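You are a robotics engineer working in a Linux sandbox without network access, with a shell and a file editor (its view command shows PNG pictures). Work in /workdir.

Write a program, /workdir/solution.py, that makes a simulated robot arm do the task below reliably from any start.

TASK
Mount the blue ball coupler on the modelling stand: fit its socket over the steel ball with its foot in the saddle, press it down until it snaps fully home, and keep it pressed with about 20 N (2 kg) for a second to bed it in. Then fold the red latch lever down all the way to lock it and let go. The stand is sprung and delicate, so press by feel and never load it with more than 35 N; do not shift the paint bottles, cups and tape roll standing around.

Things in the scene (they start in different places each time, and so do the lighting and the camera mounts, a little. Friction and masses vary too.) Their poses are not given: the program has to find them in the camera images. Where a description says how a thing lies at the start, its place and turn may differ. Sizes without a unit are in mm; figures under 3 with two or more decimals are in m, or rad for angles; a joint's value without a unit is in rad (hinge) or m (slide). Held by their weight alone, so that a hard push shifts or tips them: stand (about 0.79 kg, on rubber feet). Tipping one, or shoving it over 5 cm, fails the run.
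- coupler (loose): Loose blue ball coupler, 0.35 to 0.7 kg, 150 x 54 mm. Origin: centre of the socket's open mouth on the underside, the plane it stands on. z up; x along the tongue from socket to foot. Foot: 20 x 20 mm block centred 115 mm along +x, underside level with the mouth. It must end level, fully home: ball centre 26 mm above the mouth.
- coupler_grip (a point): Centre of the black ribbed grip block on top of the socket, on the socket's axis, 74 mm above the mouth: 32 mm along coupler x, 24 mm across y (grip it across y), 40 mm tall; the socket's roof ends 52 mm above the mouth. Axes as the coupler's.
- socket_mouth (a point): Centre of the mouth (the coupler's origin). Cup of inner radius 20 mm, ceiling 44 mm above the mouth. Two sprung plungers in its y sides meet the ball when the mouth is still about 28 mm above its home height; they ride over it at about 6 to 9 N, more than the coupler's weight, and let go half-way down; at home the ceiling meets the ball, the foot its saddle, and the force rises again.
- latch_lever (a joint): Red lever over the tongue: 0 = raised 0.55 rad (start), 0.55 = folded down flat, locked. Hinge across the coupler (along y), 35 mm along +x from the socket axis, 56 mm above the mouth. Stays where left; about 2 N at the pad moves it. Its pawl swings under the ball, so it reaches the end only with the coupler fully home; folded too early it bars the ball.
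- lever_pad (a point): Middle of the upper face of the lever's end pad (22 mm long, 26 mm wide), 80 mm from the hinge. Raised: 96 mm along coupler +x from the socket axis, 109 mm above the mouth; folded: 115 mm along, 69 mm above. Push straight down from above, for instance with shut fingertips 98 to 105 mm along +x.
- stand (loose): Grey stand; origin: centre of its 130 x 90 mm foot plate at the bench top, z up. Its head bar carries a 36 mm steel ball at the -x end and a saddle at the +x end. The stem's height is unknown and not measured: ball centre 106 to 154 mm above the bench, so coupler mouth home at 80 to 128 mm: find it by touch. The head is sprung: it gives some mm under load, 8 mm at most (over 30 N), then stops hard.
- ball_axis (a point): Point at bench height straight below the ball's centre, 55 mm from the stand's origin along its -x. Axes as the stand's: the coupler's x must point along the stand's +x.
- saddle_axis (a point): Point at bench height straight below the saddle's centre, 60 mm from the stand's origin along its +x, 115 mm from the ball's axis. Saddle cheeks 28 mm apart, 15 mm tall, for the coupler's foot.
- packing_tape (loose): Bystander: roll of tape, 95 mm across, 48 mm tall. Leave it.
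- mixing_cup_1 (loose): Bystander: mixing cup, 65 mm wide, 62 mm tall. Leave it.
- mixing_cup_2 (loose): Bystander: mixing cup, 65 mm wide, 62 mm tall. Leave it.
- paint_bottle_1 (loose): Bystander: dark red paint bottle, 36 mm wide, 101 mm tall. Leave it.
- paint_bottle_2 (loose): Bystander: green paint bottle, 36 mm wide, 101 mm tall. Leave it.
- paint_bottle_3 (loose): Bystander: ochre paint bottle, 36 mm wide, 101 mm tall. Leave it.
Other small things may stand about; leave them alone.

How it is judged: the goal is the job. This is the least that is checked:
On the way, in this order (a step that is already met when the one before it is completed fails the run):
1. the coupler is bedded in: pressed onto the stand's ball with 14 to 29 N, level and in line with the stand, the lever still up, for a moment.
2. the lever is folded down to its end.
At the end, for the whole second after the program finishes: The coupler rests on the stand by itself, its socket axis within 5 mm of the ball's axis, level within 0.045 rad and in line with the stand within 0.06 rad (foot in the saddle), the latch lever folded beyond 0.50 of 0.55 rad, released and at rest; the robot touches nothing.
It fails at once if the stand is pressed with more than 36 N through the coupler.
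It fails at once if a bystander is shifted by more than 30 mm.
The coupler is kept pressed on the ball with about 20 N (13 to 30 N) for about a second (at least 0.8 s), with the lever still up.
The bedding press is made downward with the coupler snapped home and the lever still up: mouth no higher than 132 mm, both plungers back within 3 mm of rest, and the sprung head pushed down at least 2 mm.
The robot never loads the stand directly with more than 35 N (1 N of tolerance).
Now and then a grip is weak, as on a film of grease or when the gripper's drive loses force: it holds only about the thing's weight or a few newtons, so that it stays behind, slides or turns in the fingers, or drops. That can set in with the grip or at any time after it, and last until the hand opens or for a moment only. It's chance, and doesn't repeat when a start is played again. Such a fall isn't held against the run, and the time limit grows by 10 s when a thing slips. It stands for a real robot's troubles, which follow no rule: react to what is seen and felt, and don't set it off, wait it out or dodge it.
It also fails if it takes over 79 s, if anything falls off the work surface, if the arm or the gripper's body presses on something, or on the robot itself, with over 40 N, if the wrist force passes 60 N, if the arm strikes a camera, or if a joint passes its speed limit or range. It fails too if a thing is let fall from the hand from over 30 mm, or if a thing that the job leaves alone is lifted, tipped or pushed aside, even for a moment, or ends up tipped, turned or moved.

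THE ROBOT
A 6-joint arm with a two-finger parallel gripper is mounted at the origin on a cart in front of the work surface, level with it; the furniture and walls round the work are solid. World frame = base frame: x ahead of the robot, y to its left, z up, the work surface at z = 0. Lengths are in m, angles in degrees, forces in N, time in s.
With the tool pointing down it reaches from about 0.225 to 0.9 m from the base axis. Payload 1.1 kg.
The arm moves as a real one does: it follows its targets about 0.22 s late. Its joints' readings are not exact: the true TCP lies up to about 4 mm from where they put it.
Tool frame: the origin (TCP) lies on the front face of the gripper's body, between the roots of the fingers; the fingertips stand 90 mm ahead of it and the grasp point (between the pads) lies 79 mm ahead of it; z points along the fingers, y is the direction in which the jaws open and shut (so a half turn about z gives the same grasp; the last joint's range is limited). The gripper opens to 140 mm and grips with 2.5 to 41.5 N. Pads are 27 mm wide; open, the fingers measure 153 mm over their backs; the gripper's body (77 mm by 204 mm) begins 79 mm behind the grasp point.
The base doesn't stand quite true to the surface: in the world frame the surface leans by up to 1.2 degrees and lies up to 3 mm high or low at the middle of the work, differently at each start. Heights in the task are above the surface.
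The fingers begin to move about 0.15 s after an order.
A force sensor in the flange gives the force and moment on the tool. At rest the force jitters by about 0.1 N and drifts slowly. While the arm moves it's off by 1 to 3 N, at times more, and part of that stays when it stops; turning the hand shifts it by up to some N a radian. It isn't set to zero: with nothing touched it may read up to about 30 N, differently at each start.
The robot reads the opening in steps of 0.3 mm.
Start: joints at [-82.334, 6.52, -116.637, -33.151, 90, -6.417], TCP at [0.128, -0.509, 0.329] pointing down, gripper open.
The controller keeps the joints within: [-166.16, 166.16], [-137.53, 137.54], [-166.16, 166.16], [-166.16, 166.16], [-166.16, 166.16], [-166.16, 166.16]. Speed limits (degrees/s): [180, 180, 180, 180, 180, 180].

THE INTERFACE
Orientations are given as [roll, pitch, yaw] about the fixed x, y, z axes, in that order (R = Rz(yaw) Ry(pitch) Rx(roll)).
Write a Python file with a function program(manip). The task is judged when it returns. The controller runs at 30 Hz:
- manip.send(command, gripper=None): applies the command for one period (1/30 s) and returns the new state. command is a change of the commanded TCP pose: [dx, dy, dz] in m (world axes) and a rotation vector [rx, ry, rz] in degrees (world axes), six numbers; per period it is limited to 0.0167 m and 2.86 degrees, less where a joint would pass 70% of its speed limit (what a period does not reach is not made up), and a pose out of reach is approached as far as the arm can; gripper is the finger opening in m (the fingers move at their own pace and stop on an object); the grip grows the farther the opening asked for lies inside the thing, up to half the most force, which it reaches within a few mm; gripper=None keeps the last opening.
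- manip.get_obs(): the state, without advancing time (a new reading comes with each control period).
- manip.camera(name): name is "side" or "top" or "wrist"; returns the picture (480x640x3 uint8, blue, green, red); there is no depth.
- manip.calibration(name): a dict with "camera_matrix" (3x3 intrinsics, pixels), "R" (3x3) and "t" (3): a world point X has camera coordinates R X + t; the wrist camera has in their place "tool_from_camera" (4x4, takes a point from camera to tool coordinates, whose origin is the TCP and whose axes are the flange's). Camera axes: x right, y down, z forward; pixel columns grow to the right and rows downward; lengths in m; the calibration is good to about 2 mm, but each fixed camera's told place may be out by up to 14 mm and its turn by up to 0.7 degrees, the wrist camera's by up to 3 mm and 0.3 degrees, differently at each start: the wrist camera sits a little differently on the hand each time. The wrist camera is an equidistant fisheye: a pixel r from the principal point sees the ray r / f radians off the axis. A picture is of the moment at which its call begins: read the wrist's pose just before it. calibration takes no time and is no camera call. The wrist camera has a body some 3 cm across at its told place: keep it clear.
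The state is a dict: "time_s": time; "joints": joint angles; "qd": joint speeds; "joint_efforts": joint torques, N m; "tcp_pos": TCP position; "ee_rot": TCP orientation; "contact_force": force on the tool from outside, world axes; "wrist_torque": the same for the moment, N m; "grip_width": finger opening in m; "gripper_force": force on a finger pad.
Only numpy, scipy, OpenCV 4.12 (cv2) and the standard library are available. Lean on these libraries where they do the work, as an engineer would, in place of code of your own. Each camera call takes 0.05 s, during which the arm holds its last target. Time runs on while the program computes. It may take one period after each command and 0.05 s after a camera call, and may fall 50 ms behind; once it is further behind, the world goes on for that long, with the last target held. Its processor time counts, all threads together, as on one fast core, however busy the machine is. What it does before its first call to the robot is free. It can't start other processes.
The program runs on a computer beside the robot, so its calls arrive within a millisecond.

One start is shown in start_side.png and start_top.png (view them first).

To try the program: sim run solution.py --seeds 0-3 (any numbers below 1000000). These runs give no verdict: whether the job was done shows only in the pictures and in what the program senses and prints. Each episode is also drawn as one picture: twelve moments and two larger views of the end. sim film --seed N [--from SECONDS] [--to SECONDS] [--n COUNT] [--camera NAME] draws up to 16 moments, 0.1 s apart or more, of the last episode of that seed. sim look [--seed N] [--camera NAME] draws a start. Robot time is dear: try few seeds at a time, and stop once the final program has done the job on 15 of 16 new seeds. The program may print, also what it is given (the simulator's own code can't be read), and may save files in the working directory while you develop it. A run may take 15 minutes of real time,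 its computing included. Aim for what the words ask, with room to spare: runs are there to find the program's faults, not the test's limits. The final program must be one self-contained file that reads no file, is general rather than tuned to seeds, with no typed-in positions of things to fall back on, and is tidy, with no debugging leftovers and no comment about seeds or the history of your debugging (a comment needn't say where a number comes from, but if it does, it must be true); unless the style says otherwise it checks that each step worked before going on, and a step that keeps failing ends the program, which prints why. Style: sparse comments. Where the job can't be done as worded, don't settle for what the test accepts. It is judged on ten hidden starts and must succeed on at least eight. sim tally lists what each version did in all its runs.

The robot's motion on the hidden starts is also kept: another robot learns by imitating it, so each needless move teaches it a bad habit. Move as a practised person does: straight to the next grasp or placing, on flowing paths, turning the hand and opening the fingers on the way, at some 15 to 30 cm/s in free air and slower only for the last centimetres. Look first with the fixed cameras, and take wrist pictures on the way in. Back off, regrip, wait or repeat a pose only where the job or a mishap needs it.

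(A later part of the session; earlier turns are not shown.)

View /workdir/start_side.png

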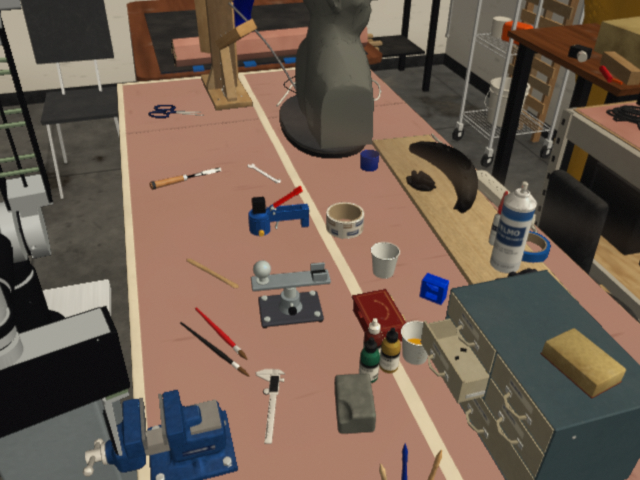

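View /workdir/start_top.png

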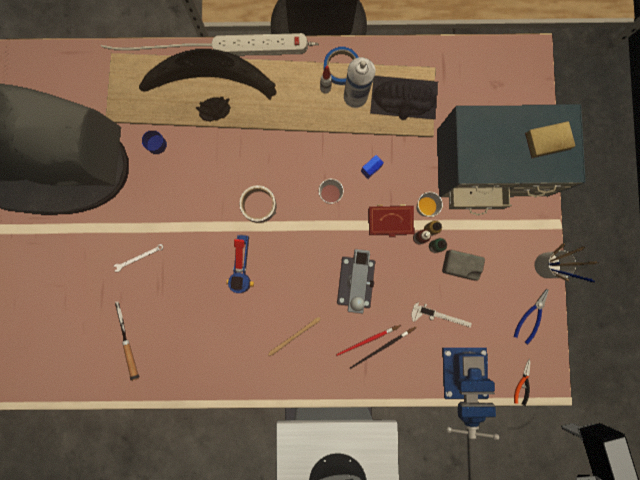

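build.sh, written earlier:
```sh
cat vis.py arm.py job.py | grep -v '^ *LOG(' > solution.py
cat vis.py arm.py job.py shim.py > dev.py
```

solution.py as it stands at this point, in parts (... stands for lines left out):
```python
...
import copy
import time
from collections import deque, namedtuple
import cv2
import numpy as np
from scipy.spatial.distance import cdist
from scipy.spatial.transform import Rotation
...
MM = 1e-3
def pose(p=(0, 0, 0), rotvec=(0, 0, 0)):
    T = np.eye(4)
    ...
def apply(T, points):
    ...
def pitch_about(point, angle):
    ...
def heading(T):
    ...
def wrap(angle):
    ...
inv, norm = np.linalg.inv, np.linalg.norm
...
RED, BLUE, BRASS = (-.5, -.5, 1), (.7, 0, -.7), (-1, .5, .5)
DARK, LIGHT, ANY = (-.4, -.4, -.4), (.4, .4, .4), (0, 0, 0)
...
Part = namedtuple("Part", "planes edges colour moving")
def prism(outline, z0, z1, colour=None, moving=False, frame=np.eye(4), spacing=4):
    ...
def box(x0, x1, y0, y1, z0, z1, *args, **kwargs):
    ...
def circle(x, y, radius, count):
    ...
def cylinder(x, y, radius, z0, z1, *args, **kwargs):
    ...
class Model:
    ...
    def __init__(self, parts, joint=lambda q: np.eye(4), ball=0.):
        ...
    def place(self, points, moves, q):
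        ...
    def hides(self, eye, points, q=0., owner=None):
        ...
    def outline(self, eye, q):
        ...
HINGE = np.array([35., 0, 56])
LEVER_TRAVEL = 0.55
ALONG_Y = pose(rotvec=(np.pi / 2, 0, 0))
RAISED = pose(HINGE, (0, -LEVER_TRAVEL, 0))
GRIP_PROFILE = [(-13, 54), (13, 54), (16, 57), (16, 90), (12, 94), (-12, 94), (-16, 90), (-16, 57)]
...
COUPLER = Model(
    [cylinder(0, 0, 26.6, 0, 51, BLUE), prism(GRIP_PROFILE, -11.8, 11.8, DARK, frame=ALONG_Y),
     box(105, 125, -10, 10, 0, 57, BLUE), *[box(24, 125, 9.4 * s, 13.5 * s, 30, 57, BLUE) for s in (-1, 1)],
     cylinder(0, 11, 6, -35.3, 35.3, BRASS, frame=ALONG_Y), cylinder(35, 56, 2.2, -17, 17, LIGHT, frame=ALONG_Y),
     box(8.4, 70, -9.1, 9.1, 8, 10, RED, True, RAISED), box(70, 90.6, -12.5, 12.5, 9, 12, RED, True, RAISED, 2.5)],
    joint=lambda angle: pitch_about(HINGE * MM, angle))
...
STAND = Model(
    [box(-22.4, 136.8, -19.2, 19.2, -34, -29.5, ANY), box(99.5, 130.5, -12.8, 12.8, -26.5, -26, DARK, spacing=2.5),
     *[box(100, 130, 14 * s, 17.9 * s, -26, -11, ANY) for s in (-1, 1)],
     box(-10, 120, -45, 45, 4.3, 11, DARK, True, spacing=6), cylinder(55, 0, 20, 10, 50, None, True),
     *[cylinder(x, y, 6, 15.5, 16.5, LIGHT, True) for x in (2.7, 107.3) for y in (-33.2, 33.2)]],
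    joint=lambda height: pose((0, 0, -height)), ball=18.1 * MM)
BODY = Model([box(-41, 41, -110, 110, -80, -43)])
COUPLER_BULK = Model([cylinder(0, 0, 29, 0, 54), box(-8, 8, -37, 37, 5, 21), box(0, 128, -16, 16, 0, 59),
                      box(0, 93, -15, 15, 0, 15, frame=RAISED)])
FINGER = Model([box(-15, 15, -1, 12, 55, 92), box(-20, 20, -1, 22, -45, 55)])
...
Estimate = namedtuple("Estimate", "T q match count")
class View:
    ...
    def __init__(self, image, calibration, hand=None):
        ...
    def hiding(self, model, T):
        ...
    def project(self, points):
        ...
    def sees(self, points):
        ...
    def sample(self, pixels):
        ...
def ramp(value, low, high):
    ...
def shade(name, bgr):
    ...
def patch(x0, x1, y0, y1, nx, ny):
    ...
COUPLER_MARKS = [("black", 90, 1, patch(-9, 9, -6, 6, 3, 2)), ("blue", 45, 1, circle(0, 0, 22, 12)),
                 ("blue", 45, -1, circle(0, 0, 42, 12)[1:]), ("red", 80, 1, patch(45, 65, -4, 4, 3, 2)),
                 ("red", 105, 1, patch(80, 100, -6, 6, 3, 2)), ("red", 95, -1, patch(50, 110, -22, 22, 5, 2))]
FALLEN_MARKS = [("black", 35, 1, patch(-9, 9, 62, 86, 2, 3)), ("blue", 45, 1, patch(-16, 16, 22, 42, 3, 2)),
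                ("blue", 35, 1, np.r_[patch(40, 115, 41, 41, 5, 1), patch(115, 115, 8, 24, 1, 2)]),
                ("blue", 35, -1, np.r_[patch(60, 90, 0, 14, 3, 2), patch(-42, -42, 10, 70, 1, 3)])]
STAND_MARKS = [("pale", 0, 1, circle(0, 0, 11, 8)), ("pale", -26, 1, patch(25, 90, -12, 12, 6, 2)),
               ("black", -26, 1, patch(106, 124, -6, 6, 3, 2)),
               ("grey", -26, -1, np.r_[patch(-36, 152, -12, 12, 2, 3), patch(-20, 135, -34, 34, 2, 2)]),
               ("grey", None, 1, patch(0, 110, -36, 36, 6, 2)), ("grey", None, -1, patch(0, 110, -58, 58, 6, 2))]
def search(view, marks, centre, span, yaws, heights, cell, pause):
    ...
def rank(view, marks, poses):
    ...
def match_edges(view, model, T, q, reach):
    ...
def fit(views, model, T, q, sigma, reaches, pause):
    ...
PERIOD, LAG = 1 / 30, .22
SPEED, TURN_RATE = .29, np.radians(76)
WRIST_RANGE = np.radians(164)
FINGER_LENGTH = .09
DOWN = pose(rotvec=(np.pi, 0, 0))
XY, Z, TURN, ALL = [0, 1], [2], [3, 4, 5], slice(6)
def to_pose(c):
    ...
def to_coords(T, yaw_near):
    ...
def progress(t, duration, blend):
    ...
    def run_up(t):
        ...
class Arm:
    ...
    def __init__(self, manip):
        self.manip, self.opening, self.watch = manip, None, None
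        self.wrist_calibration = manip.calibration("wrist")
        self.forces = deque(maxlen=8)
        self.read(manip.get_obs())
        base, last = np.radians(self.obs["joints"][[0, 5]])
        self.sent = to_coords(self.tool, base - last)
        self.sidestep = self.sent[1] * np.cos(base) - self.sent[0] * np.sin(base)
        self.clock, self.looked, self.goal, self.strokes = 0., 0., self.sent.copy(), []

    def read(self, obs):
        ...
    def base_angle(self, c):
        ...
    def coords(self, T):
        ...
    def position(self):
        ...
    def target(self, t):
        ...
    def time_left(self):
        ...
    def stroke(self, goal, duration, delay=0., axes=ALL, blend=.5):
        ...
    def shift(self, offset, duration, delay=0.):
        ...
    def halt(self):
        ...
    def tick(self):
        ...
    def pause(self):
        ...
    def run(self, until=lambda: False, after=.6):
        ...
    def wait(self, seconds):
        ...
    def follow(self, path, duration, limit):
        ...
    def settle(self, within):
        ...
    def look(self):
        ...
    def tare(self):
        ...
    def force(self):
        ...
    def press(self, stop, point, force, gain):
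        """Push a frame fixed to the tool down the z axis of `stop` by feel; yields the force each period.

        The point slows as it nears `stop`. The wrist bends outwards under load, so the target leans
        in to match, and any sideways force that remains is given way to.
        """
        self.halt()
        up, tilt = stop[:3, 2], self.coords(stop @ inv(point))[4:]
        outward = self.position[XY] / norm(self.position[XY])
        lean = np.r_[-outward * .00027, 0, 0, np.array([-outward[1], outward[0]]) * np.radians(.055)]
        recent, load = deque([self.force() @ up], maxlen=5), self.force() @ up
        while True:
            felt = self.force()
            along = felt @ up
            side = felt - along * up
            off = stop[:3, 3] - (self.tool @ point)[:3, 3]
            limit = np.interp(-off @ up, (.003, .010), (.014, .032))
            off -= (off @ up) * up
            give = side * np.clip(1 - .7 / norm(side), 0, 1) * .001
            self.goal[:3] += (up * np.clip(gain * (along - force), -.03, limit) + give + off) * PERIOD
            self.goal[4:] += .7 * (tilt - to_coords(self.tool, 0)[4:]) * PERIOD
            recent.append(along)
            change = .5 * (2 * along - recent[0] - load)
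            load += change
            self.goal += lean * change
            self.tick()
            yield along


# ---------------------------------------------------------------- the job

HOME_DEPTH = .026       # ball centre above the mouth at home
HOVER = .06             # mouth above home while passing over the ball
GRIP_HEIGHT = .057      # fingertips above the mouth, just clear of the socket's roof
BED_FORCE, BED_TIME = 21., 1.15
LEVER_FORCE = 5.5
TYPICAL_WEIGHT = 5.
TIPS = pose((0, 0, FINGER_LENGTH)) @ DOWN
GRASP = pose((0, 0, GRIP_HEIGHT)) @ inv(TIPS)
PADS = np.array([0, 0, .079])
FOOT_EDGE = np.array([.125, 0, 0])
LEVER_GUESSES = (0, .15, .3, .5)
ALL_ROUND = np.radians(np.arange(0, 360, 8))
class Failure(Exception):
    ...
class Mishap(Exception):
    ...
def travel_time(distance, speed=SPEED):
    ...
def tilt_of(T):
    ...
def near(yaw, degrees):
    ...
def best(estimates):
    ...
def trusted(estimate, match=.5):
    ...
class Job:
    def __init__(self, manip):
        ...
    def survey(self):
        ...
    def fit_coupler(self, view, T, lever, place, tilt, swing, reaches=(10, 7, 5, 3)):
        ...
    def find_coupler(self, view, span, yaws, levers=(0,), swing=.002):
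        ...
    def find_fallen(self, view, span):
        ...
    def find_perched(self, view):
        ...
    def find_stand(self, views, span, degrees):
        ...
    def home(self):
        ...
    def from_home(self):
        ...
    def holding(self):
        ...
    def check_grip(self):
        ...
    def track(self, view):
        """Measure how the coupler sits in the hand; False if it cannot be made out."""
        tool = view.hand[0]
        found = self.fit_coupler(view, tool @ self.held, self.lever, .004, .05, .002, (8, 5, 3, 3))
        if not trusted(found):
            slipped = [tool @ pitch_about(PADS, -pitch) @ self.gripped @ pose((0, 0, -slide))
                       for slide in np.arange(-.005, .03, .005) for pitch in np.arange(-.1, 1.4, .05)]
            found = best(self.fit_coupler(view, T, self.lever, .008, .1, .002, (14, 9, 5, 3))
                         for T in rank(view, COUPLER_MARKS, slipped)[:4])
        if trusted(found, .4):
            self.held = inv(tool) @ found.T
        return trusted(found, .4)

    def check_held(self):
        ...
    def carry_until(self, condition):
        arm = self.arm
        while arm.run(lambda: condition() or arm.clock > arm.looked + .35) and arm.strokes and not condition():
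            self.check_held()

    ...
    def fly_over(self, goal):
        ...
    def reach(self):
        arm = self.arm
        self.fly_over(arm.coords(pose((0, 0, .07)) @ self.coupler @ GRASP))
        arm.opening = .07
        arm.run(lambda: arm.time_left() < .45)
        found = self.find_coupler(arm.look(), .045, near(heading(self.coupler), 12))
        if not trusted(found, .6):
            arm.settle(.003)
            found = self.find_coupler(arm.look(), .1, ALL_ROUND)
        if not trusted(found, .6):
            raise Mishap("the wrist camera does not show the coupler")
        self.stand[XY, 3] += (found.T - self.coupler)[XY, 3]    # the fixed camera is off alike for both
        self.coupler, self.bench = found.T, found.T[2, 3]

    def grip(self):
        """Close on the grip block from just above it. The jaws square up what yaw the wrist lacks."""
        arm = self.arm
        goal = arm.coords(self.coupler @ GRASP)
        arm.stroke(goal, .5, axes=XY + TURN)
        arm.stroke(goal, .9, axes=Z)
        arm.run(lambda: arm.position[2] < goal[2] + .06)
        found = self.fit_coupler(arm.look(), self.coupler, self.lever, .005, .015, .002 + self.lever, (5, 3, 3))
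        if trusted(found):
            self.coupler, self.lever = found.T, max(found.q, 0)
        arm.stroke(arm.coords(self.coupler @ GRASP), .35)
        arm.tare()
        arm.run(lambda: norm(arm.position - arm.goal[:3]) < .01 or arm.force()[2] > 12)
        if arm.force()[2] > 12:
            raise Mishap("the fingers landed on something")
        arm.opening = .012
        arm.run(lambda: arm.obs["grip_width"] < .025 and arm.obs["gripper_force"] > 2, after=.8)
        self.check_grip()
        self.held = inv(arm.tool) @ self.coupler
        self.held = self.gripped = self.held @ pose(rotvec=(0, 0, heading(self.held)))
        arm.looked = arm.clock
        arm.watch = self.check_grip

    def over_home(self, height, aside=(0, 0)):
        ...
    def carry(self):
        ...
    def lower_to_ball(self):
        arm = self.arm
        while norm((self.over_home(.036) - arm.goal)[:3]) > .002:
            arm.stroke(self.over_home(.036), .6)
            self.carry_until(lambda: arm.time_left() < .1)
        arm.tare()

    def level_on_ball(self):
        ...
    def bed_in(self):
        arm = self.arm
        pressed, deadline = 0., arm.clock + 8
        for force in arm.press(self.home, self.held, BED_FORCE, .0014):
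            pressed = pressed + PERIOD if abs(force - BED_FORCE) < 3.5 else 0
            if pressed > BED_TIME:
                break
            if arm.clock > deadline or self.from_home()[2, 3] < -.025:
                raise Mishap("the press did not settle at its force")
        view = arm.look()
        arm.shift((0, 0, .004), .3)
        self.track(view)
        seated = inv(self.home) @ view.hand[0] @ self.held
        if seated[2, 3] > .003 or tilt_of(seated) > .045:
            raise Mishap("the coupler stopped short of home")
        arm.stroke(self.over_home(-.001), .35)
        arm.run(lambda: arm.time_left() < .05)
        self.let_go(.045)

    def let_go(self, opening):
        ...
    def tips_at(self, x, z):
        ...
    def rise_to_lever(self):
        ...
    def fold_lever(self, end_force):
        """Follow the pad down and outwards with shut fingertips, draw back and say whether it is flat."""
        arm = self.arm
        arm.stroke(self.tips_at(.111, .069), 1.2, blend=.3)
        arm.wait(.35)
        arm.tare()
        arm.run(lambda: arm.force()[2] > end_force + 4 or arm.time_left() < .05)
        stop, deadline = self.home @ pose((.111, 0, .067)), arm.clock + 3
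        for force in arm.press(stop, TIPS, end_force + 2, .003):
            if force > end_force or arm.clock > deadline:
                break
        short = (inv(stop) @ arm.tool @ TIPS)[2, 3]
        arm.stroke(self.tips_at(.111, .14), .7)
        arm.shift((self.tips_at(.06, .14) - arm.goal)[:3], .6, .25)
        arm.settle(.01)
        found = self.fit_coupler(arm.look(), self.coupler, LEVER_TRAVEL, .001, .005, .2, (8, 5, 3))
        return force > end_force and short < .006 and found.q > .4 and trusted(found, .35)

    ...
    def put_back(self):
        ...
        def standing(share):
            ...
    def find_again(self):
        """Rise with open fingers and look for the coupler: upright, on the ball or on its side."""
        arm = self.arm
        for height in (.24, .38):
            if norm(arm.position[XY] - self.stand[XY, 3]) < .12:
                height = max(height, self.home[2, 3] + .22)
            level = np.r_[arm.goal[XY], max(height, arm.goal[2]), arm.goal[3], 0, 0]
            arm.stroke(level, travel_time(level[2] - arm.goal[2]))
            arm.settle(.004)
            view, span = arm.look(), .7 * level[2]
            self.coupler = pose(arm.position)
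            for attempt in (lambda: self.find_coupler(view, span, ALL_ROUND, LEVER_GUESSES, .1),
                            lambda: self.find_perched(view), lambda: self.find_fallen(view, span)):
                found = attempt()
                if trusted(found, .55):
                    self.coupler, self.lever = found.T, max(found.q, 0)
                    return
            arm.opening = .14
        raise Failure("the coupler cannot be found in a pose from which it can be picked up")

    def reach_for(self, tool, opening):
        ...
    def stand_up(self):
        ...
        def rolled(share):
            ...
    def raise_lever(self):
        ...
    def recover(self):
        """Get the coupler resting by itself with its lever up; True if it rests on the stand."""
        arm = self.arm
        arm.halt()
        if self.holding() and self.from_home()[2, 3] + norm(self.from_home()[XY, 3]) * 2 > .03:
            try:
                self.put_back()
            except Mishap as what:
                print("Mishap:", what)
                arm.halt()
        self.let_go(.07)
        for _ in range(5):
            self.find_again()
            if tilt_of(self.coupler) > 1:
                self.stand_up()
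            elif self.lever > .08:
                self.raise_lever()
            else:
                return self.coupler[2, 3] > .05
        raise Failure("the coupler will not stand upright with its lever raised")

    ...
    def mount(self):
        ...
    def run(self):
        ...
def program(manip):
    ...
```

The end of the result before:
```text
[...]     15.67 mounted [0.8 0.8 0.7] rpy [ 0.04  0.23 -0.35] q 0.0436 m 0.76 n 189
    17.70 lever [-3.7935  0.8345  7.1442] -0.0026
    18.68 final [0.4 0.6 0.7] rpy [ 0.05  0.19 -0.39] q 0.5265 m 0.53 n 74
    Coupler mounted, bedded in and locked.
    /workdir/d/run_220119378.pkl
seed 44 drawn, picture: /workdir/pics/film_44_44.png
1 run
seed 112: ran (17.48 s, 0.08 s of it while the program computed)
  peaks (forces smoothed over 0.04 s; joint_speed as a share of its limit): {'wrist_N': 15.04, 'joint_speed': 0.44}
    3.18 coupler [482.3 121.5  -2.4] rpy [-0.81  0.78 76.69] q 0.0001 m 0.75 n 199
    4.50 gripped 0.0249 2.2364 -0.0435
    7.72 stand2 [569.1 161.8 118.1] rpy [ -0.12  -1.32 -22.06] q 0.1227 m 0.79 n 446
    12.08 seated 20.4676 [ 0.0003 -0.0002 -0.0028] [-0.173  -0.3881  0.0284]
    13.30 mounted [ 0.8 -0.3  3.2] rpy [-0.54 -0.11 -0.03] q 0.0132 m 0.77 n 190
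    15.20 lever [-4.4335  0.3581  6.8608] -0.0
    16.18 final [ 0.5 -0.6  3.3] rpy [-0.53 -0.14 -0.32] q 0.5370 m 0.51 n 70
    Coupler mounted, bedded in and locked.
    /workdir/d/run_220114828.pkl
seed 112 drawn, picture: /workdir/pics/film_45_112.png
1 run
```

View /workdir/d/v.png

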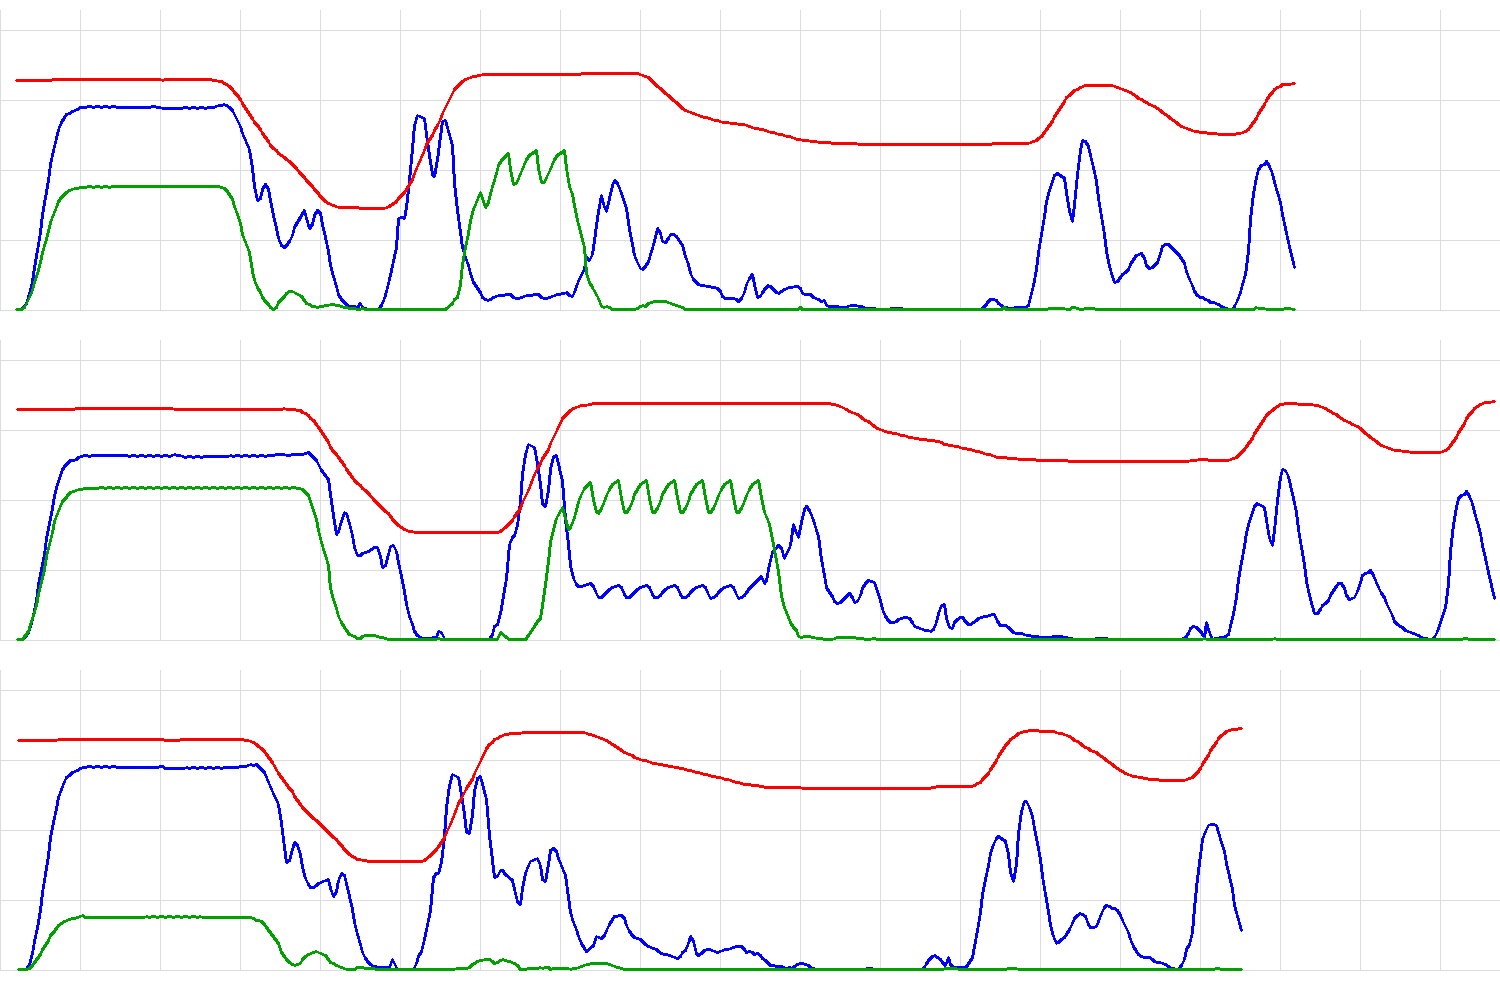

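```bash
cd /workdir; python3 - <<'E'
s=open('job.py').read()
s=s.replace("arm.stroke(self.over_home(-.001), .35)","arm.stroke(arm.coords(pose((0, 0, .003)) @ view.hand[0]), .35)")
s=s.replace("and trusted(found, .35)","and found.match > .35")
s=s.replace('''        if not trusted(found, .6):
            arm.settle(.003)''','''        if not trusted(found):
            arm.settle(.003)''').replace('''        if not trusted(found, .6):
            raise Mishap("the wrist camera does not show the coupler")''','''        if not trusted(found):
            raise Mishap("the wrist camera does not show the coupler")''').replace("trusted(found, .55)","trusted(found)")
s=s.replace("arm.looked + .35","arm.looked + .4")
s=s.replace("HOVER = .06             # mouth above home while passing over the ball","HOVER = .06             # mouth above home while passing over the ball\nENTRY = .036            # and where feeling takes over")
s=s.replace("over_home(.036)","over_home(ENTRY)")
s=s.replace('''        if self.holding() and self.from_home()[2, 3] + norm(self.from_home()[XY, 3]) * 2 > .03:''','''        offset = self.from_home()[:3, 3] if self.holding() else np.zeros(3)
        if norm(offset[XY]) > .015 or offset[2] > .025:''')
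open('job.py','w').write(s)
s=open('arm.py').read()
s=s.replace("            off -= (off @ up) * up\n","            off = np.clip(off - (off @ up) * up, -.003, .003)\n").replace(".7 / norm(side)",".7 / (norm(side) + 1e-9)")
s=s.replace("self.forces = deque(maxlen=8)","self.forces, self.zero = deque(maxlen=8), np.zeros(3)")
open('arm.py','w').write(s)
E
sh build.sh; python3 -m pyflakes solution.py; awk 'length>120' solution.py; sed -n '/^# -* arm/,$p' solution.py
```

```text
# ---------------------------------------------------------------- arm

PERIOD, LAG = 1 / 30, .22
SPEED, TURN_RATE = .29, np.radians(76)
WRIST_RANGE = np.radians(164)
FINGER_LENGTH = .09
DOWN = pose(rotvec=(np.pi, 0, 0))
XY, Z, TURN, ALL = [0, 1], [2], [3, 4, 5], slice(6)


def to_pose(c):
    """Tool coordinates are x, y, z, yaw and a tilt about the world's x and y."""
    return pose(c[:3], (c[4], c[5], 0)) @ pose(rotvec=(0, 0, c[3])) @ DOWN


def to_coords(T, yaw_near):
    up = -T[:3, 2]
    tilt = np.array([-up[1], up[0], 0]) / np.sinc(np.arccos(min(up[2], 1)) / np.pi)
    yaw = heading(pose(rotvec=-tilt) @ T)
    return np.r_[T[:3, 3], yaw_near + wrap(yaw - yaw_near), tilt[:2]]


def progress(t, duration, blend):
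    """Share of a stroke done at time t: steady speed between two cosine ramps."""
    def run_up(t):
        u = np.clip(t, 0, blend)
        return (u - blend / np.pi * np.sin(np.pi * u / blend)) / 2 + max(t - blend, 0)
    return (run_up(t) - run_up(t - duration + blend)) / (duration - blend)


class Arm:
    """The target is a sum of overlapping strokes, so paths flow and can be corrected on the move."""

    def __init__(self, manip):
        self.manip, self.opening, self.watch = manip, None, None
        self.wrist_calibration = manip.calibration("wrist")
        self.forces, self.zero = deque(maxlen=8), np.zeros(3)
        self.read(manip.get_obs())
        base, last = np.radians(self.obs["joints"][[0, 5]])
        self.sent = to_coords(self.tool, base - last)
        self.sidestep = self.sent[1] * np.cos(base) - self.sent[0] * np.sin(base)
        self.clock, self.looked, self.goal, self.strokes = 0., 0., self.sent.copy(), []

    def read(self, obs):
        self.obs, self.busy_since = obs, time.thread_time()
        self.tool = pose(obs["tcp_pos"], Rotation.from_euler("xyz", obs["ee_rot"], degrees=True).as_rotvec())
        self.forces.append(self.tool[:3, :3].T @ obs["contact_force"])

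    def base_angle(self, c):
        return np.arctan2(c[1], c[0]) - np.arcsin(self.sidestep / np.hypot(c[0], c[1]))

    def coords(self, T):
        """Coordinates for a tool pose, its yaw held to what the last joint allows."""
        base = self.base_angle(T[:3, 3])
        c = to_coords(T, base)
        c[3] = np.clip(c[3], base - WRIST_RANGE, base + WRIST_RANGE)
        return c

    @property
    def position(self):
        return self.tool[:3, 3]

    def target(self, t):
        return self.goal - sum(d * (1 - progress(t - t0, *shape)) for d, t0, *shape in self.strokes)

    def time_left(self):
        return max([t0 + duration - self.clock for _, t0, duration, _ in self.strokes] + [0])

    def stroke(self, goal, duration, delay=0., axes=ALL, blend=.5):
        delta = np.zeros(6)
        delta[axes] = (goal - self.goal)[axes]
        self.goal = self.goal + delta
        self.strokes.append((delta, self.clock + delay, duration, min(blend, duration / 2)))

    def shift(self, offset, duration, delay=0.):
        self.stroke(self.goal + np.r_[offset, 0, 0, 0], duration, delay)

    def halt(self):
        self.goal, self.strokes = self.sent.copy(), []

    def tick(self):
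        self.clock += PERIOD
        want = self.target(self.clock)
        base = self.base_angle(want)
        want[3] = np.clip(want[3], base - WRIST_RANGE, base + WRIST_RANGE)
        step = want - self.sent
        last_joint = step[3] - (base - self.base_angle(self.sent))
        step /= max(1, norm(step[:3]) / .014, norm(step[3:]) / .049, abs(last_joint) / .066)
        turn = Rotation.from_matrix((to_pose(self.sent + step) @ inv(to_pose(self.sent)))[:3, :3])
        self.sent = self.sent + step
        before = self.obs["time_s"]
        self.read(self.manip.send(np.r_[step[:3], turn.as_rotvec(degrees=True)], self.opening))
        self.clock += np.clip(self.obs["time_s"] - before - PERIOD, 0, .05)
        self.strokes = [s for s in self.strokes if s[1] + s[2] > self.clock]
        if self.watch:
            self.watch()

    def pause(self):
        """Called from within long computations to keep the arm moving."""
        if time.thread_time() - self.busy_since > .016:
            self.tick()

    def run(self, until=lambda: False, after=.6):
        """Move until the condition holds (True) or `after` seconds past the last stroke (False)."""
        end = self.clock + self.time_left() + after
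        while not until():
            if self.clock >= end:
                return False
            self.tick()
        return True

    def wait(self, seconds):
        end = self.clock + seconds
        while self.clock < end:
            self.tick()

    def follow(self, path, duration, limit):
        """Move along path(0..1), a tool pose, giving up if the force passes the limit."""
        self.halt()
        start = self.clock
        while self.clock - start < duration and norm(self.force()) < limit:
            self.goal = self.coords(path(progress(self.clock + PERIOD - start, duration, duration / 3)))
            self.tick()

    def settle(self, within):
        self.run(lambda: not self.strokes and norm(self.position - self.goal[:3]) < within)

    def look(self):
        hand = self.tool, self.obs["grip_width"]
        view = View(self.manip.camera("wrist"), self.wrist_calibration, hand)
        self.looked = self.clock
        self.tick()
        return view

    def tare(self):
        self.zero = np.mean(self.forces, 0)

    def force(self):
        return self.tool[:3, :3] @ (np.mean(list(self.forces)[-2:], 0) - self.zero)

    def press(self, stop, point, force, gain):
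        """Push a frame fixed to the tool down the z axis of `stop` by feel; yields the force each period.

        The point slows as it nears `stop`. The wrist bends outwards under load, so the target leans
        in to match, and any sideways force that remains is given way to.
        """
        self.halt()
        up, tilt = stop[:3, 2], self.coords(stop @ inv(point))[4:]
        outward = self.position[XY] / norm(self.position[XY])
        lean = np.r_[-outward * .00027, 0, 0, np.array([-outward[1], outward[0]]) * np.radians(.055)]
        recent, load = deque([self.force() @ up], maxlen=5), self.force() @ up
        while True:
            felt = self.force()
            along = felt @ up
            side = felt - along * up
            off = stop[:3, 3] - (self.tool @ point)[:3, 3]
            limit = np.interp(-off @ up, (.003, .010), (.014, .032))
            off = np.clip(off - (off @ up) * up, -.003, .003)
            give = side * np.clip(1 - .7 / (norm(side) + 1e-9), 0, 1) * .001
            self.goal[:3] += (up * np.clip(gain * (along - force), -.03, limit) + give + off) * PERIOD
            self.goal[4:] += .7 * (tilt - to_coords(self.tool, 0)[4:]) * PERIOD
            recent.append(along)
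            change = .5 * (2 * along - recent[0] - load)
            load += change
            self.goal += lean * change
            self.tick()
            yield along


# ---------------------------------------------------------------- the job

HOME_DEPTH = .026       # ball centre above the mouth at home
HOVER = .06             # mouth above home while passing over the ball
ENTRY = .036            # and where feeling takes over
GRIP_HEIGHT = .057      # fingertips above the mouth, just clear of the socket's roof
BED_FORCE, BED_TIME = 21., 1.15
LEVER_FORCE = 5.5
TYPICAL_WEIGHT = 5.
TIPS = pose((0, 0, FINGER_LENGTH)) @ DOWN
GRASP = pose((0, 0, GRIP_HEIGHT)) @ inv(TIPS)
PADS = np.array([0, 0, .079])
FOOT_EDGE = np.array([.125, 0, 0])
LEVER_GUESSES = (0, .15, .3, .5)
ALL_ROUND = np.radians(np.arange(0, 360, 8))


class Failure(Exception):
    """The job cannot go on."""


class Mishap(Exception):
    """A step went wrong in a way that a fresh grip may put right."""


def travel_time(distance, speed=SPEED):
    return abs(distance) / speed + .5


def tilt_of(T):
    return np.arccos(min(T[2, 2], 1))


def near(yaw, degrees):
    return yaw + np.radians(np.arange(-degrees, degrees + 1, 4))


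def best(estimates):
    return max(estimates, key=lambda e: e.match * min(e.count, 120))


def trusted(estimate, match=.5):
    return estimate.match > match and estimate.count > 60


class Job:
    def __init__(self, manip):
        self.manip, self.arm = manip, Arm(manip)
        self.coupler = self.stand = self.held = None
        self.lever = self.bench = 0.

    # ------------------------------------------------------------ finding things

    def survey(self):
        for name in ("top", "side"):
            view = View(self.manip.camera(name), self.manip.calibration(name))
            (self.coupler, a), (self.stand, b) = (
                search(view, marks, (.55, 0), (.3, .5), ALL_ROUND, [height], .004, lambda: None)
                for marks, height in ((COUPLER_MARKS, 0), (STAND_MARKS, .13)))
            if min(a, b) > .6:
                return
        raise Failure("the fixed cameras do not show both the coupler and the stand")

    def fit_coupler(self, view, T, lever, place, tilt, swing, reaches=(10, 7, 5, 3)):
        sigma = [place, place, min(place, .01), tilt, tilt, .1, swing]
        return fit([view], COUPLER, T, lever, sigma, reaches, self.arm.pause)

    def find_coupler(self, view, span, yaws, levers=(0,), swing=.002):
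        T, _ = search(view, COUPLER_MARKS, self.coupler[XY, 3], (span, span), yaws, [0], .003, self.arm.pause)
        return best(self.fit_coupler(view, T, lever, .02, .015, swing) for lever in levers)

    def find_fallen(self, view, span):
        found = []
        for side in (-1, 1):
            marks = [(*layer, points * [1, side]) for *layer, points in FALLEN_MARKS]
            T, score = search(view, marks, self.coupler[XY, 3], (span, span), ALL_ROUND, [0], .003, self.arm.pause)
            found.append((score, T @ pose((0, 0, .033), (0, .12, 0)) @ pose(rotvec=(-side * 1.7, 0, 0))))
        T = max(found, key=lambda pair: pair[0])[1]
        return best(self.fit_coupler(view, T, lever, .02, .1, .1, (12, 9, 7, 5, 3, 3)) for lever in LEVER_GUESSES)

    def find_perched(self, view):
        perches = [self.home @ pitch_about(FOOT_EDGE, angle) for angle in np.arange(0, .31, .05)]
        return best(self.fit_coupler(view, T, 0, .008, .1, .05) for T in perches)

    def find_stand(self, views, span, degrees):
        views = [view.hiding(COUPLER_BULK, view.hand[0] @ self.held) for view in views]
        T, _ = search(views[0], STAND_MARKS, self.stand[XY, 3], (span, span), near(heading(self.stand), degrees),
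                      (.112, .13, .148), .003, self.arm.pause)
        for stem, reaches in ((.02, (12, 9)), (.005, (7, 5)), (.005, (4, 3, 3))):
            found = fit(views, STAND, T, T[2, 3], [.02, .02, .03, .012, .012, .1, stem], reaches, self.arm.pause)
            T = found.T
        return found

    @property
    def home(self):
        return self.stand @ pose((0, 0, -HOME_DEPTH))

    def from_home(self):
        """The held coupler's pose as seen from its home on the stand."""
        return inv(self.home) @ self.arm.tool @ self.held

    def holding(self):
        return .019 < self.arm.obs["grip_width"] < .03

    def check_grip(self):
        if not self.holding():
            raise Mishap("the coupler left the fingers")

    def track(self, view):
        """Measure how the coupler sits in the hand; False if it cannot be made out."""
        tool = view.hand[0]
        found = self.fit_coupler(view, tool @ self.held, self.lever, .004, .05, .002, (8, 5, 3, 3))
        if not trusted(found):
            slipped = [tool @ pitch_about(PADS, -pitch) @ self.gripped @ pose((0, 0, -slide))
                       for slide in np.arange(-.005, .03, .005) for pitch in np.arange(-.1, 1.4, .05)]
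            found = best(self.fit_coupler(view, T, self.lever, .008, .1, .002, (14, 9, 5, 3))
                         for T in rank(view, COUPLER_MARKS, slipped)[:4])
        if trusted(found, .4):
            self.held = inv(tool) @ found.T
        return trusted(found, .4)

    def check_held(self):
        view = self.arm.look()
        seen = self.track(view)
        moved = inv(self.gripped) @ self.held
        if not seen or tilt_of(moved) > .12 or abs(moved[2, 3]) > .007:
            raise Mishap("the coupler slipped in the fingers")
        return view

    def carry_until(self, condition):
        arm = self.arm
        while arm.run(lambda: condition() or arm.clock > arm.looked + .4) and arm.strokes and not condition():
            self.check_held()

    # ------------------------------------------------------------ steps

    def fly_over(self, goal):
        """Start across to `goal`, turning on the way and sinking only towards the end."""
        arm = self.arm
        duration = max(travel_time(norm((goal - arm.goal)[XY])), travel_time(goal[3] - arm.goal[3], TURN_RATE))
        arm.stroke(goal, duration, axes=XY + TURN)
        drop = arm.goal[2] - goal[2]
        arm.stroke(goal, travel_time(drop, .2), max(duration - .7, 0) if drop > 0 else 0, Z)

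    def reach(self):
        arm = self.arm
        self.fly_over(arm.coords(pose((0, 0, .07)) @ self.coupler @ GRASP))
        arm.opening = .07
        arm.run(lambda: arm.time_left() < .45)
        found = self.find_coupler(arm.look(), .045, near(heading(self.coupler), 12))
        if not trusted(found):
            arm.settle(.003)
            found = self.find_coupler(arm.look(), .1, ALL_ROUND)
        if not trusted(found):
            raise Mishap("the wrist camera does not show the coupler")
        self.stand[XY, 3] += (found.T - self.coupler)[XY, 3]    # the fixed camera is off alike for both
        self.coupler, self.bench = found.T, found.T[2, 3]

    def grip(self):
        """Close on the grip block from just above it. The jaws square up what yaw the wrist lacks."""
        arm = self.arm
        goal = arm.coords(self.coupler @ GRASP)
        arm.stroke(goal, .5, axes=XY + TURN)
        arm.stroke(goal, .9, axes=Z)
        arm.run(lambda: arm.position[2] < goal[2] + .06)
        found = self.fit_coupler(arm.look(), self.coupler, self.lever, .005, .015, .002 + self.lever, (5, 3, 3))
        if trusted(found):
            self.coupler, self.lever = found.T, max(found.q, 0)
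        arm.stroke(arm.coords(self.coupler @ GRASP), .35)
        arm.tare()
        arm.run(lambda: norm(arm.position - arm.goal[:3]) < .01 or arm.force()[2] > 12)
        if arm.force()[2] > 12:
            raise Mishap("the fingers landed on something")
        arm.opening = .012
        arm.run(lambda: arm.obs["grip_width"] < .025 and arm.obs["gripper_force"] > 2, after=.8)
        self.check_grip()
        self.held = inv(arm.tool) @ self.coupler
        self.held = self.gripped = self.held @ pose(rotvec=(0, 0, heading(self.held)))
        arm.looked = arm.clock
        arm.watch = self.check_grip

    def over_home(self, height, aside=(0, 0)):
        return self.arm.coords(self.home @ pose((*aside, height)) @ inv(self.held))

    def carry(self):
        """Lift and swing in from the stand's side, where the wrist camera sees it past the coupler."""
        arm = self.arm
        x, y = self.from_home()[XY, 3]
        bearing = np.clip(np.arctan2(x, abs(y)), -.35, .25)
        side = self.over_home(HOVER + .026, .1 * np.array([np.sin(bearing), np.copysign(np.cos(bearing), y)]))
        axis = np.linspace((0, 0, 0), (.125, 0, 0), 8)
        gap = cdist(apply(self.coupler, axis)[:, XY], apply(self.stand, axis)[:, XY]).min()
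        delay = np.interp(gap, (.07, .17), (.9, .5))
        turning = travel_time(side[3] - arm.goal[3], TURN_RATE)
        duration = max(travel_time(norm((side - arm.goal)[XY]), .25), turning + .1, 1.1)
        arm.stroke(side, travel_time(side[2] - arm.goal[2], .25), axes=Z)
        arm.stroke(side, duration, delay, XY)
        arm.stroke(side, duration - .1, delay, TURN)
        self.carry_until(lambda: arm.time_left() < .45)
        arm.stroke(self.over_home(HOVER), 1.1, axes=XY)

        views = []
        for distance in (.12, .085):
            self.carry_until(lambda: abs(self.from_home()[1, 3]) < distance
                             and abs(wrap(heading(arm.tool) - side[3])) < .1)
            views.append(self.check_held())
        found = self.find_stand(views, .04, 8)
        if not trusted(found, .6):
            self.fly_over(side)
            arm.settle(.003)
            found = self.find_stand([self.check_held()], .08, 24)
        if not trusted(found, .6):
            raise Mishap("the wrist camera does not show the stand")
        self.stand = found.T
        goal = self.over_home(HOVER)
        arm.stroke(goal, max(.6, travel_time(norm((goal - arm.goal)[:3])) - .1))
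        self.carry_until(lambda: arm.time_left() < .3)

    def lower_to_ball(self):
        arm = self.arm
        while norm((self.over_home(ENTRY) - arm.goal)[:3]) > .002:
            arm.stroke(self.over_home(ENTRY), .6)
            self.carry_until(lambda: arm.time_left() < .1)
        arm.tare()

    def level_on_ball(self):
        """Level a coupler gripped where it sat on the ball, whose weight the stand already bears."""
        arm = self.arm
        arm.stroke(self.over_home(self.from_home()[2, 3]), .8)
        arm.run(after=.1)
        arm.zero += [0, 0, TYPICAL_WEIGHT]

    def bed_in(self):
        arm = self.arm
        pressed, deadline = 0., arm.clock + 8
        for force in arm.press(self.home, self.held, BED_FORCE, .0014):
            pressed = pressed + PERIOD if abs(force - BED_FORCE) < 3.5 else 0
            if pressed > BED_TIME:
                break
            if arm.clock > deadline or self.from_home()[2, 3] < -.025:
                raise Mishap("the press did not settle at its force")
        view = arm.look()
        arm.shift((0, 0, .004), .3)
        self.track(view)
        seated = inv(self.home) @ view.hand[0] @ self.held
        if seated[2, 3] > .003 or tilt_of(seated) > .045:
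            raise Mishap("the coupler stopped short of home")
        arm.stroke(arm.coords(pose((0, 0, .003)) @ view.hand[0]), .35)
        arm.run(lambda: arm.time_left() < .05)
        self.let_go(.045)

    def let_go(self, opening):
        arm = self.arm
        arm.watch, arm.opening = None, opening
        arm.run(lambda: arm.obs["grip_width"] > min(opening - .012, .04))

    def tips_at(self, x, z):
        return self.arm.coords(self.home @ pose((x, 0, z)) @ inv(TIPS))

    def rise_to_lever(self):
        arm = self.arm
        arm.stroke(self.tips_at(0, .135), .75)
        arm.shift((self.tips_at(.098, .135) - arm.goal)[:3], .8, .35)
        arm.run(lambda: arm.position[2] > self.tips_at(0, .1)[2])
        arm.opening = 0.
        found = self.fit_coupler(arm.look(), self.home, self.lever, .005, .05, .05, (8, 5, 3))
        mounted = inv(self.home) @ found.T
        if not trusted(found) or norm(mounted[:3, 3]) > .008 or tilt_of(mounted) > .045:
            raise Mishap("the coupler did not stay home")
        self.coupler = found.T
        arm.run(lambda: arm.time_left() < .15)

    def fold_lever(self, end_force):
        """Follow the pad down and outwards with shut fingertips, draw back and say whether it is flat."""
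        arm = self.arm
        arm.stroke(self.tips_at(.111, .069), 1.2, blend=.3)
        arm.wait(.35)
        arm.tare()
        arm.run(lambda: arm.force()[2] > end_force + 4 or arm.time_left() < .05)
        stop, deadline = self.home @ pose((.111, 0, .067)), arm.clock + 3
        for force in arm.press(stop, TIPS, end_force + 2, .003):
            if force > end_force or arm.clock > deadline:
                break
        short = (inv(stop) @ arm.tool @ TIPS)[2, 3]
        arm.stroke(self.tips_at(.111, .14), .7)
        arm.shift((self.tips_at(.06, .14) - arm.goal)[:3], .6, .25)
        arm.settle(.01)
        found = self.fit_coupler(arm.look(), self.coupler, LEVER_TRAVEL, .001, .005, .2, (8, 5, 3))
        return force > end_force and short < .006 and found.q > .4 and found.match > .35

    # ------------------------------------------------------------ putting things right

    def put_back(self):
        """Return a slipped coupler to where it lay: foot down first, then rolled level about the foot."""
        arm = self.arm
        place = pose(self.coupler[:3, 3], (0, 0, heading(self.coupler)))

        def standing(share):
            droop = max(np.arcsin(self.held[2, 0]), 0)
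            pads = apply(place @ pitch_about(FOOT_EDGE, droop * (1 - share)) @ inv(self.held), PADS)
            return pose(pads + PADS, (0, 0, heading(place))) @ DOWN

        goal = arm.coords(standing(0))
        if norm((arm.coords(place @ GRASP) - arm.goal)[XY]) > .03 or abs(goal[3] - arm.goal[3]) > .3:
            goal[2] = max(goal[2] + self.stand[2, 3] + .035, arm.goal[2])
            arm.stroke(goal, travel_time(goal[2] - arm.goal[2]), axes=Z)
            if norm(self.from_home()[XY, 3]) < .1:
                arm.run(after=0)
            self.fly_over(goal)
            arm.run(lambda: arm.time_left() < .3)
        self.track(arm.look())
        arm.tare()
        self.fly_over(arm.coords(pose((0, 0, .002)) @ standing(0)))
        arm.run(lambda: arm.force()[2] > 8, after=.1)
        arm.follow(standing, .2 + 1.7 * max(self.held[2, 0], 0), 14)
        deadline = arm.clock + 4
        for force in arm.press(arm.tool @ TIPS, TIPS, 12, .003):
            if force > 9 or arm.clock > deadline:
                break

    def find_again(self):
        """Rise with open fingers and look for the coupler: upright, on the ball or on its side."""
        arm = self.arm
        for height in (.24, .38):
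            if norm(arm.position[XY] - self.stand[XY, 3]) < .12:
                height = max(height, self.home[2, 3] + .22)
            level = np.r_[arm.goal[XY], max(height, arm.goal[2]), arm.goal[3], 0, 0]
            arm.stroke(level, travel_time(level[2] - arm.goal[2]))
            arm.settle(.004)
            view, span = arm.look(), .7 * level[2]
            self.coupler = pose(arm.position)
            for attempt in (lambda: self.find_coupler(view, span, ALL_ROUND, LEVER_GUESSES, .1),
                            lambda: self.find_perched(view), lambda: self.find_fallen(view, span)):
                found = attempt()
                if trusted(found):
                    self.coupler, self.lever = found.T, max(found.q, 0)
                    return
            arm.opening = .14
        raise Failure("the coupler cannot be found in a pose from which it can be picked up")

    def reach_for(self, tool, opening):
        """Come down on a tool pose from above, feeling for anything in the way."""
        arm = self.arm
        self.fly_over(arm.coords(pose((0, 0, .06)) @ tool))
        arm.opening = opening
        arm.run(lambda: arm.time_left() < .2)
        arm.tare()
        arm.stroke(arm.coords(tool), .8)
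        if arm.run(lambda: arm.force()[2] > 12, after=.3):
            arm.halt()
            arm.shift((0, 0, .1), .8)
            arm.settle(.005)
            raise Failure("something is in the way of the fallen coupler")

    def stand_up(self):
        """Pinch the grip block lightly, end to end, and let the coupler roll upright about its rim."""
        arm, lying = self.arm, self.coupler
        rim = np.array([0, -np.copysign(.027, lying[2, 1]), 0])
        start = apply(lying, rim)
        roll = Rotation.from_matrix((pose(rotvec=(0, 0, heading(lying))) @ inv(lying))[:3, :3]).as_rotvec()
        base = arm.base_angle(start)
        yaw = min(heading(lying) + np.array([-1, 1]) * np.pi / 2, key=lambda a: abs(wrap(a - base)))

        def rolled(share):
            T = pose(rotvec=roll * share) @ lying
            T[:3, 3] += start + [0, 0, share * (self.bench - start[2])] - apply(T, rim)
            slope = np.cross(T[:3, 0], [0, 0, 1]) * np.arcsin(T[2, 0])
            return pose(apply(T, (0, 0, .083)), slope) @ pose(PADS, (0, 0, yaw)) @ DOWN

        bar = apply(inv(rolled(0)) @ self.stand, np.linspace((-.02, 0, 0), (.135, 0, 0), 12))
        if (abs(bar[:, :2]) < (.065, .125)).all(1).any():
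            raise Failure("the coupler fell over too close to the stand to be picked up")
        self.reach_for(rolled(0), .05)
        arm.opening = .025
        arm.run(lambda: arm.obs["gripper_force"] > 10, after=.8)
        arm.opening = arm.obs["grip_width"] - .0003
        for _ in range(15):
            arm.opening += np.clip(arm.obs["gripper_force"] - 8, -8, 8) * 3e-6
            arm.tick()
        arm.follow(rolled, 2, 20)
        arm.wait(.3)
        self.let_go(.05)

    def raise_lever(self):
        """Pinch the pad of a lever that a fall has knocked down and swing it back up."""
        arm, down = self.arm, self.lever
        pad = apply(COUPLER.joint(down), apply(RAISED, (80, 0, 13)) * MM)
        pinch = pose(pad - [0, 0, .008]) @ inv(TIPS)
        self.reach_for(self.coupler @ pinch, .05)
        arm.opening = .015
        arm.run(lambda: arm.obs["gripper_force"] > 5, after=.8)
        arm.follow(lambda share: self.coupler @ COUPLER.joint(-share * (down + .02)) @ pinch, .5 + 2 * down, 15)
        arm.wait(.3)
        self.let_go(.07)
        arm.stroke(arm.coords(self.coupler @ pose((0, 0, .1)) @ GRASP), .7, axes=Z)
        arm.stroke(arm.coords(self.coupler @ GRASP), .8, .3, XY + TURN)
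        arm.run(after=0)

    def recover(self):
        """Get the coupler resting by itself with its lever up; True if it rests on the stand."""
        arm = self.arm
        arm.halt()
        offset = self.from_home()[:3, 3] if self.holding() else np.zeros(3)
        if norm(offset[XY]) > .015 or offset[2] > .025:
            try:
                self.put_back()
            except Mishap as what:
                print("Mishap:", what)
                arm.halt()
        self.let_go(.07)
        for _ in range(5):
            self.find_again()
            if tilt_of(self.coupler) > 1:
                self.stand_up()
            elif self.lever > .08:
                self.raise_lever()
            else:
                return self.coupler[2, 3] > .05
        raise Failure("the coupler will not stand upright with its lever raised")

    # ------------------------------------------------------------ the whole

    def mount(self):
        on_stand = False
        for attempt in range(4):
            try:
                if attempt == 0:
                    self.reach()
                else:
                    self.fly_over(self.arm.coords(pose((0, 0, .07)) @ self.coupler @ GRASP))
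                    self.arm.opening = .07
                    self.arm.run(lambda: self.arm.time_left() < .4)
                self.grip()
                if on_stand:
                    self.level_on_ball()
                else:
                    self.carry()
                    self.lower_to_ball()
                self.bed_in()
                return self.rise_to_lever()
            except Mishap as what:
                print("Mishap:", what)
                on_stand = self.recover()
        raise Failure("the coupler could not be mounted in four tries")

    def run(self):
        self.survey()
        self.mount()
        for end_force in (LEVER_FORCE, LEVER_FORCE + 3, LEVER_FORCE + 5):
            if self.fold_lever(end_force):
                print("Coupler mounted, bedded in and locked.")
                return
            self.arm.stroke(self.tips_at(.098, .135), .6)
            self.arm.run(lambda: self.arm.time_left() < .15)
        raise Failure("the lever does not fold to its end")


def program(manip):
    try:
        Job(manip).run()
    except Failure as why:
        print("Stopped:", why)
```

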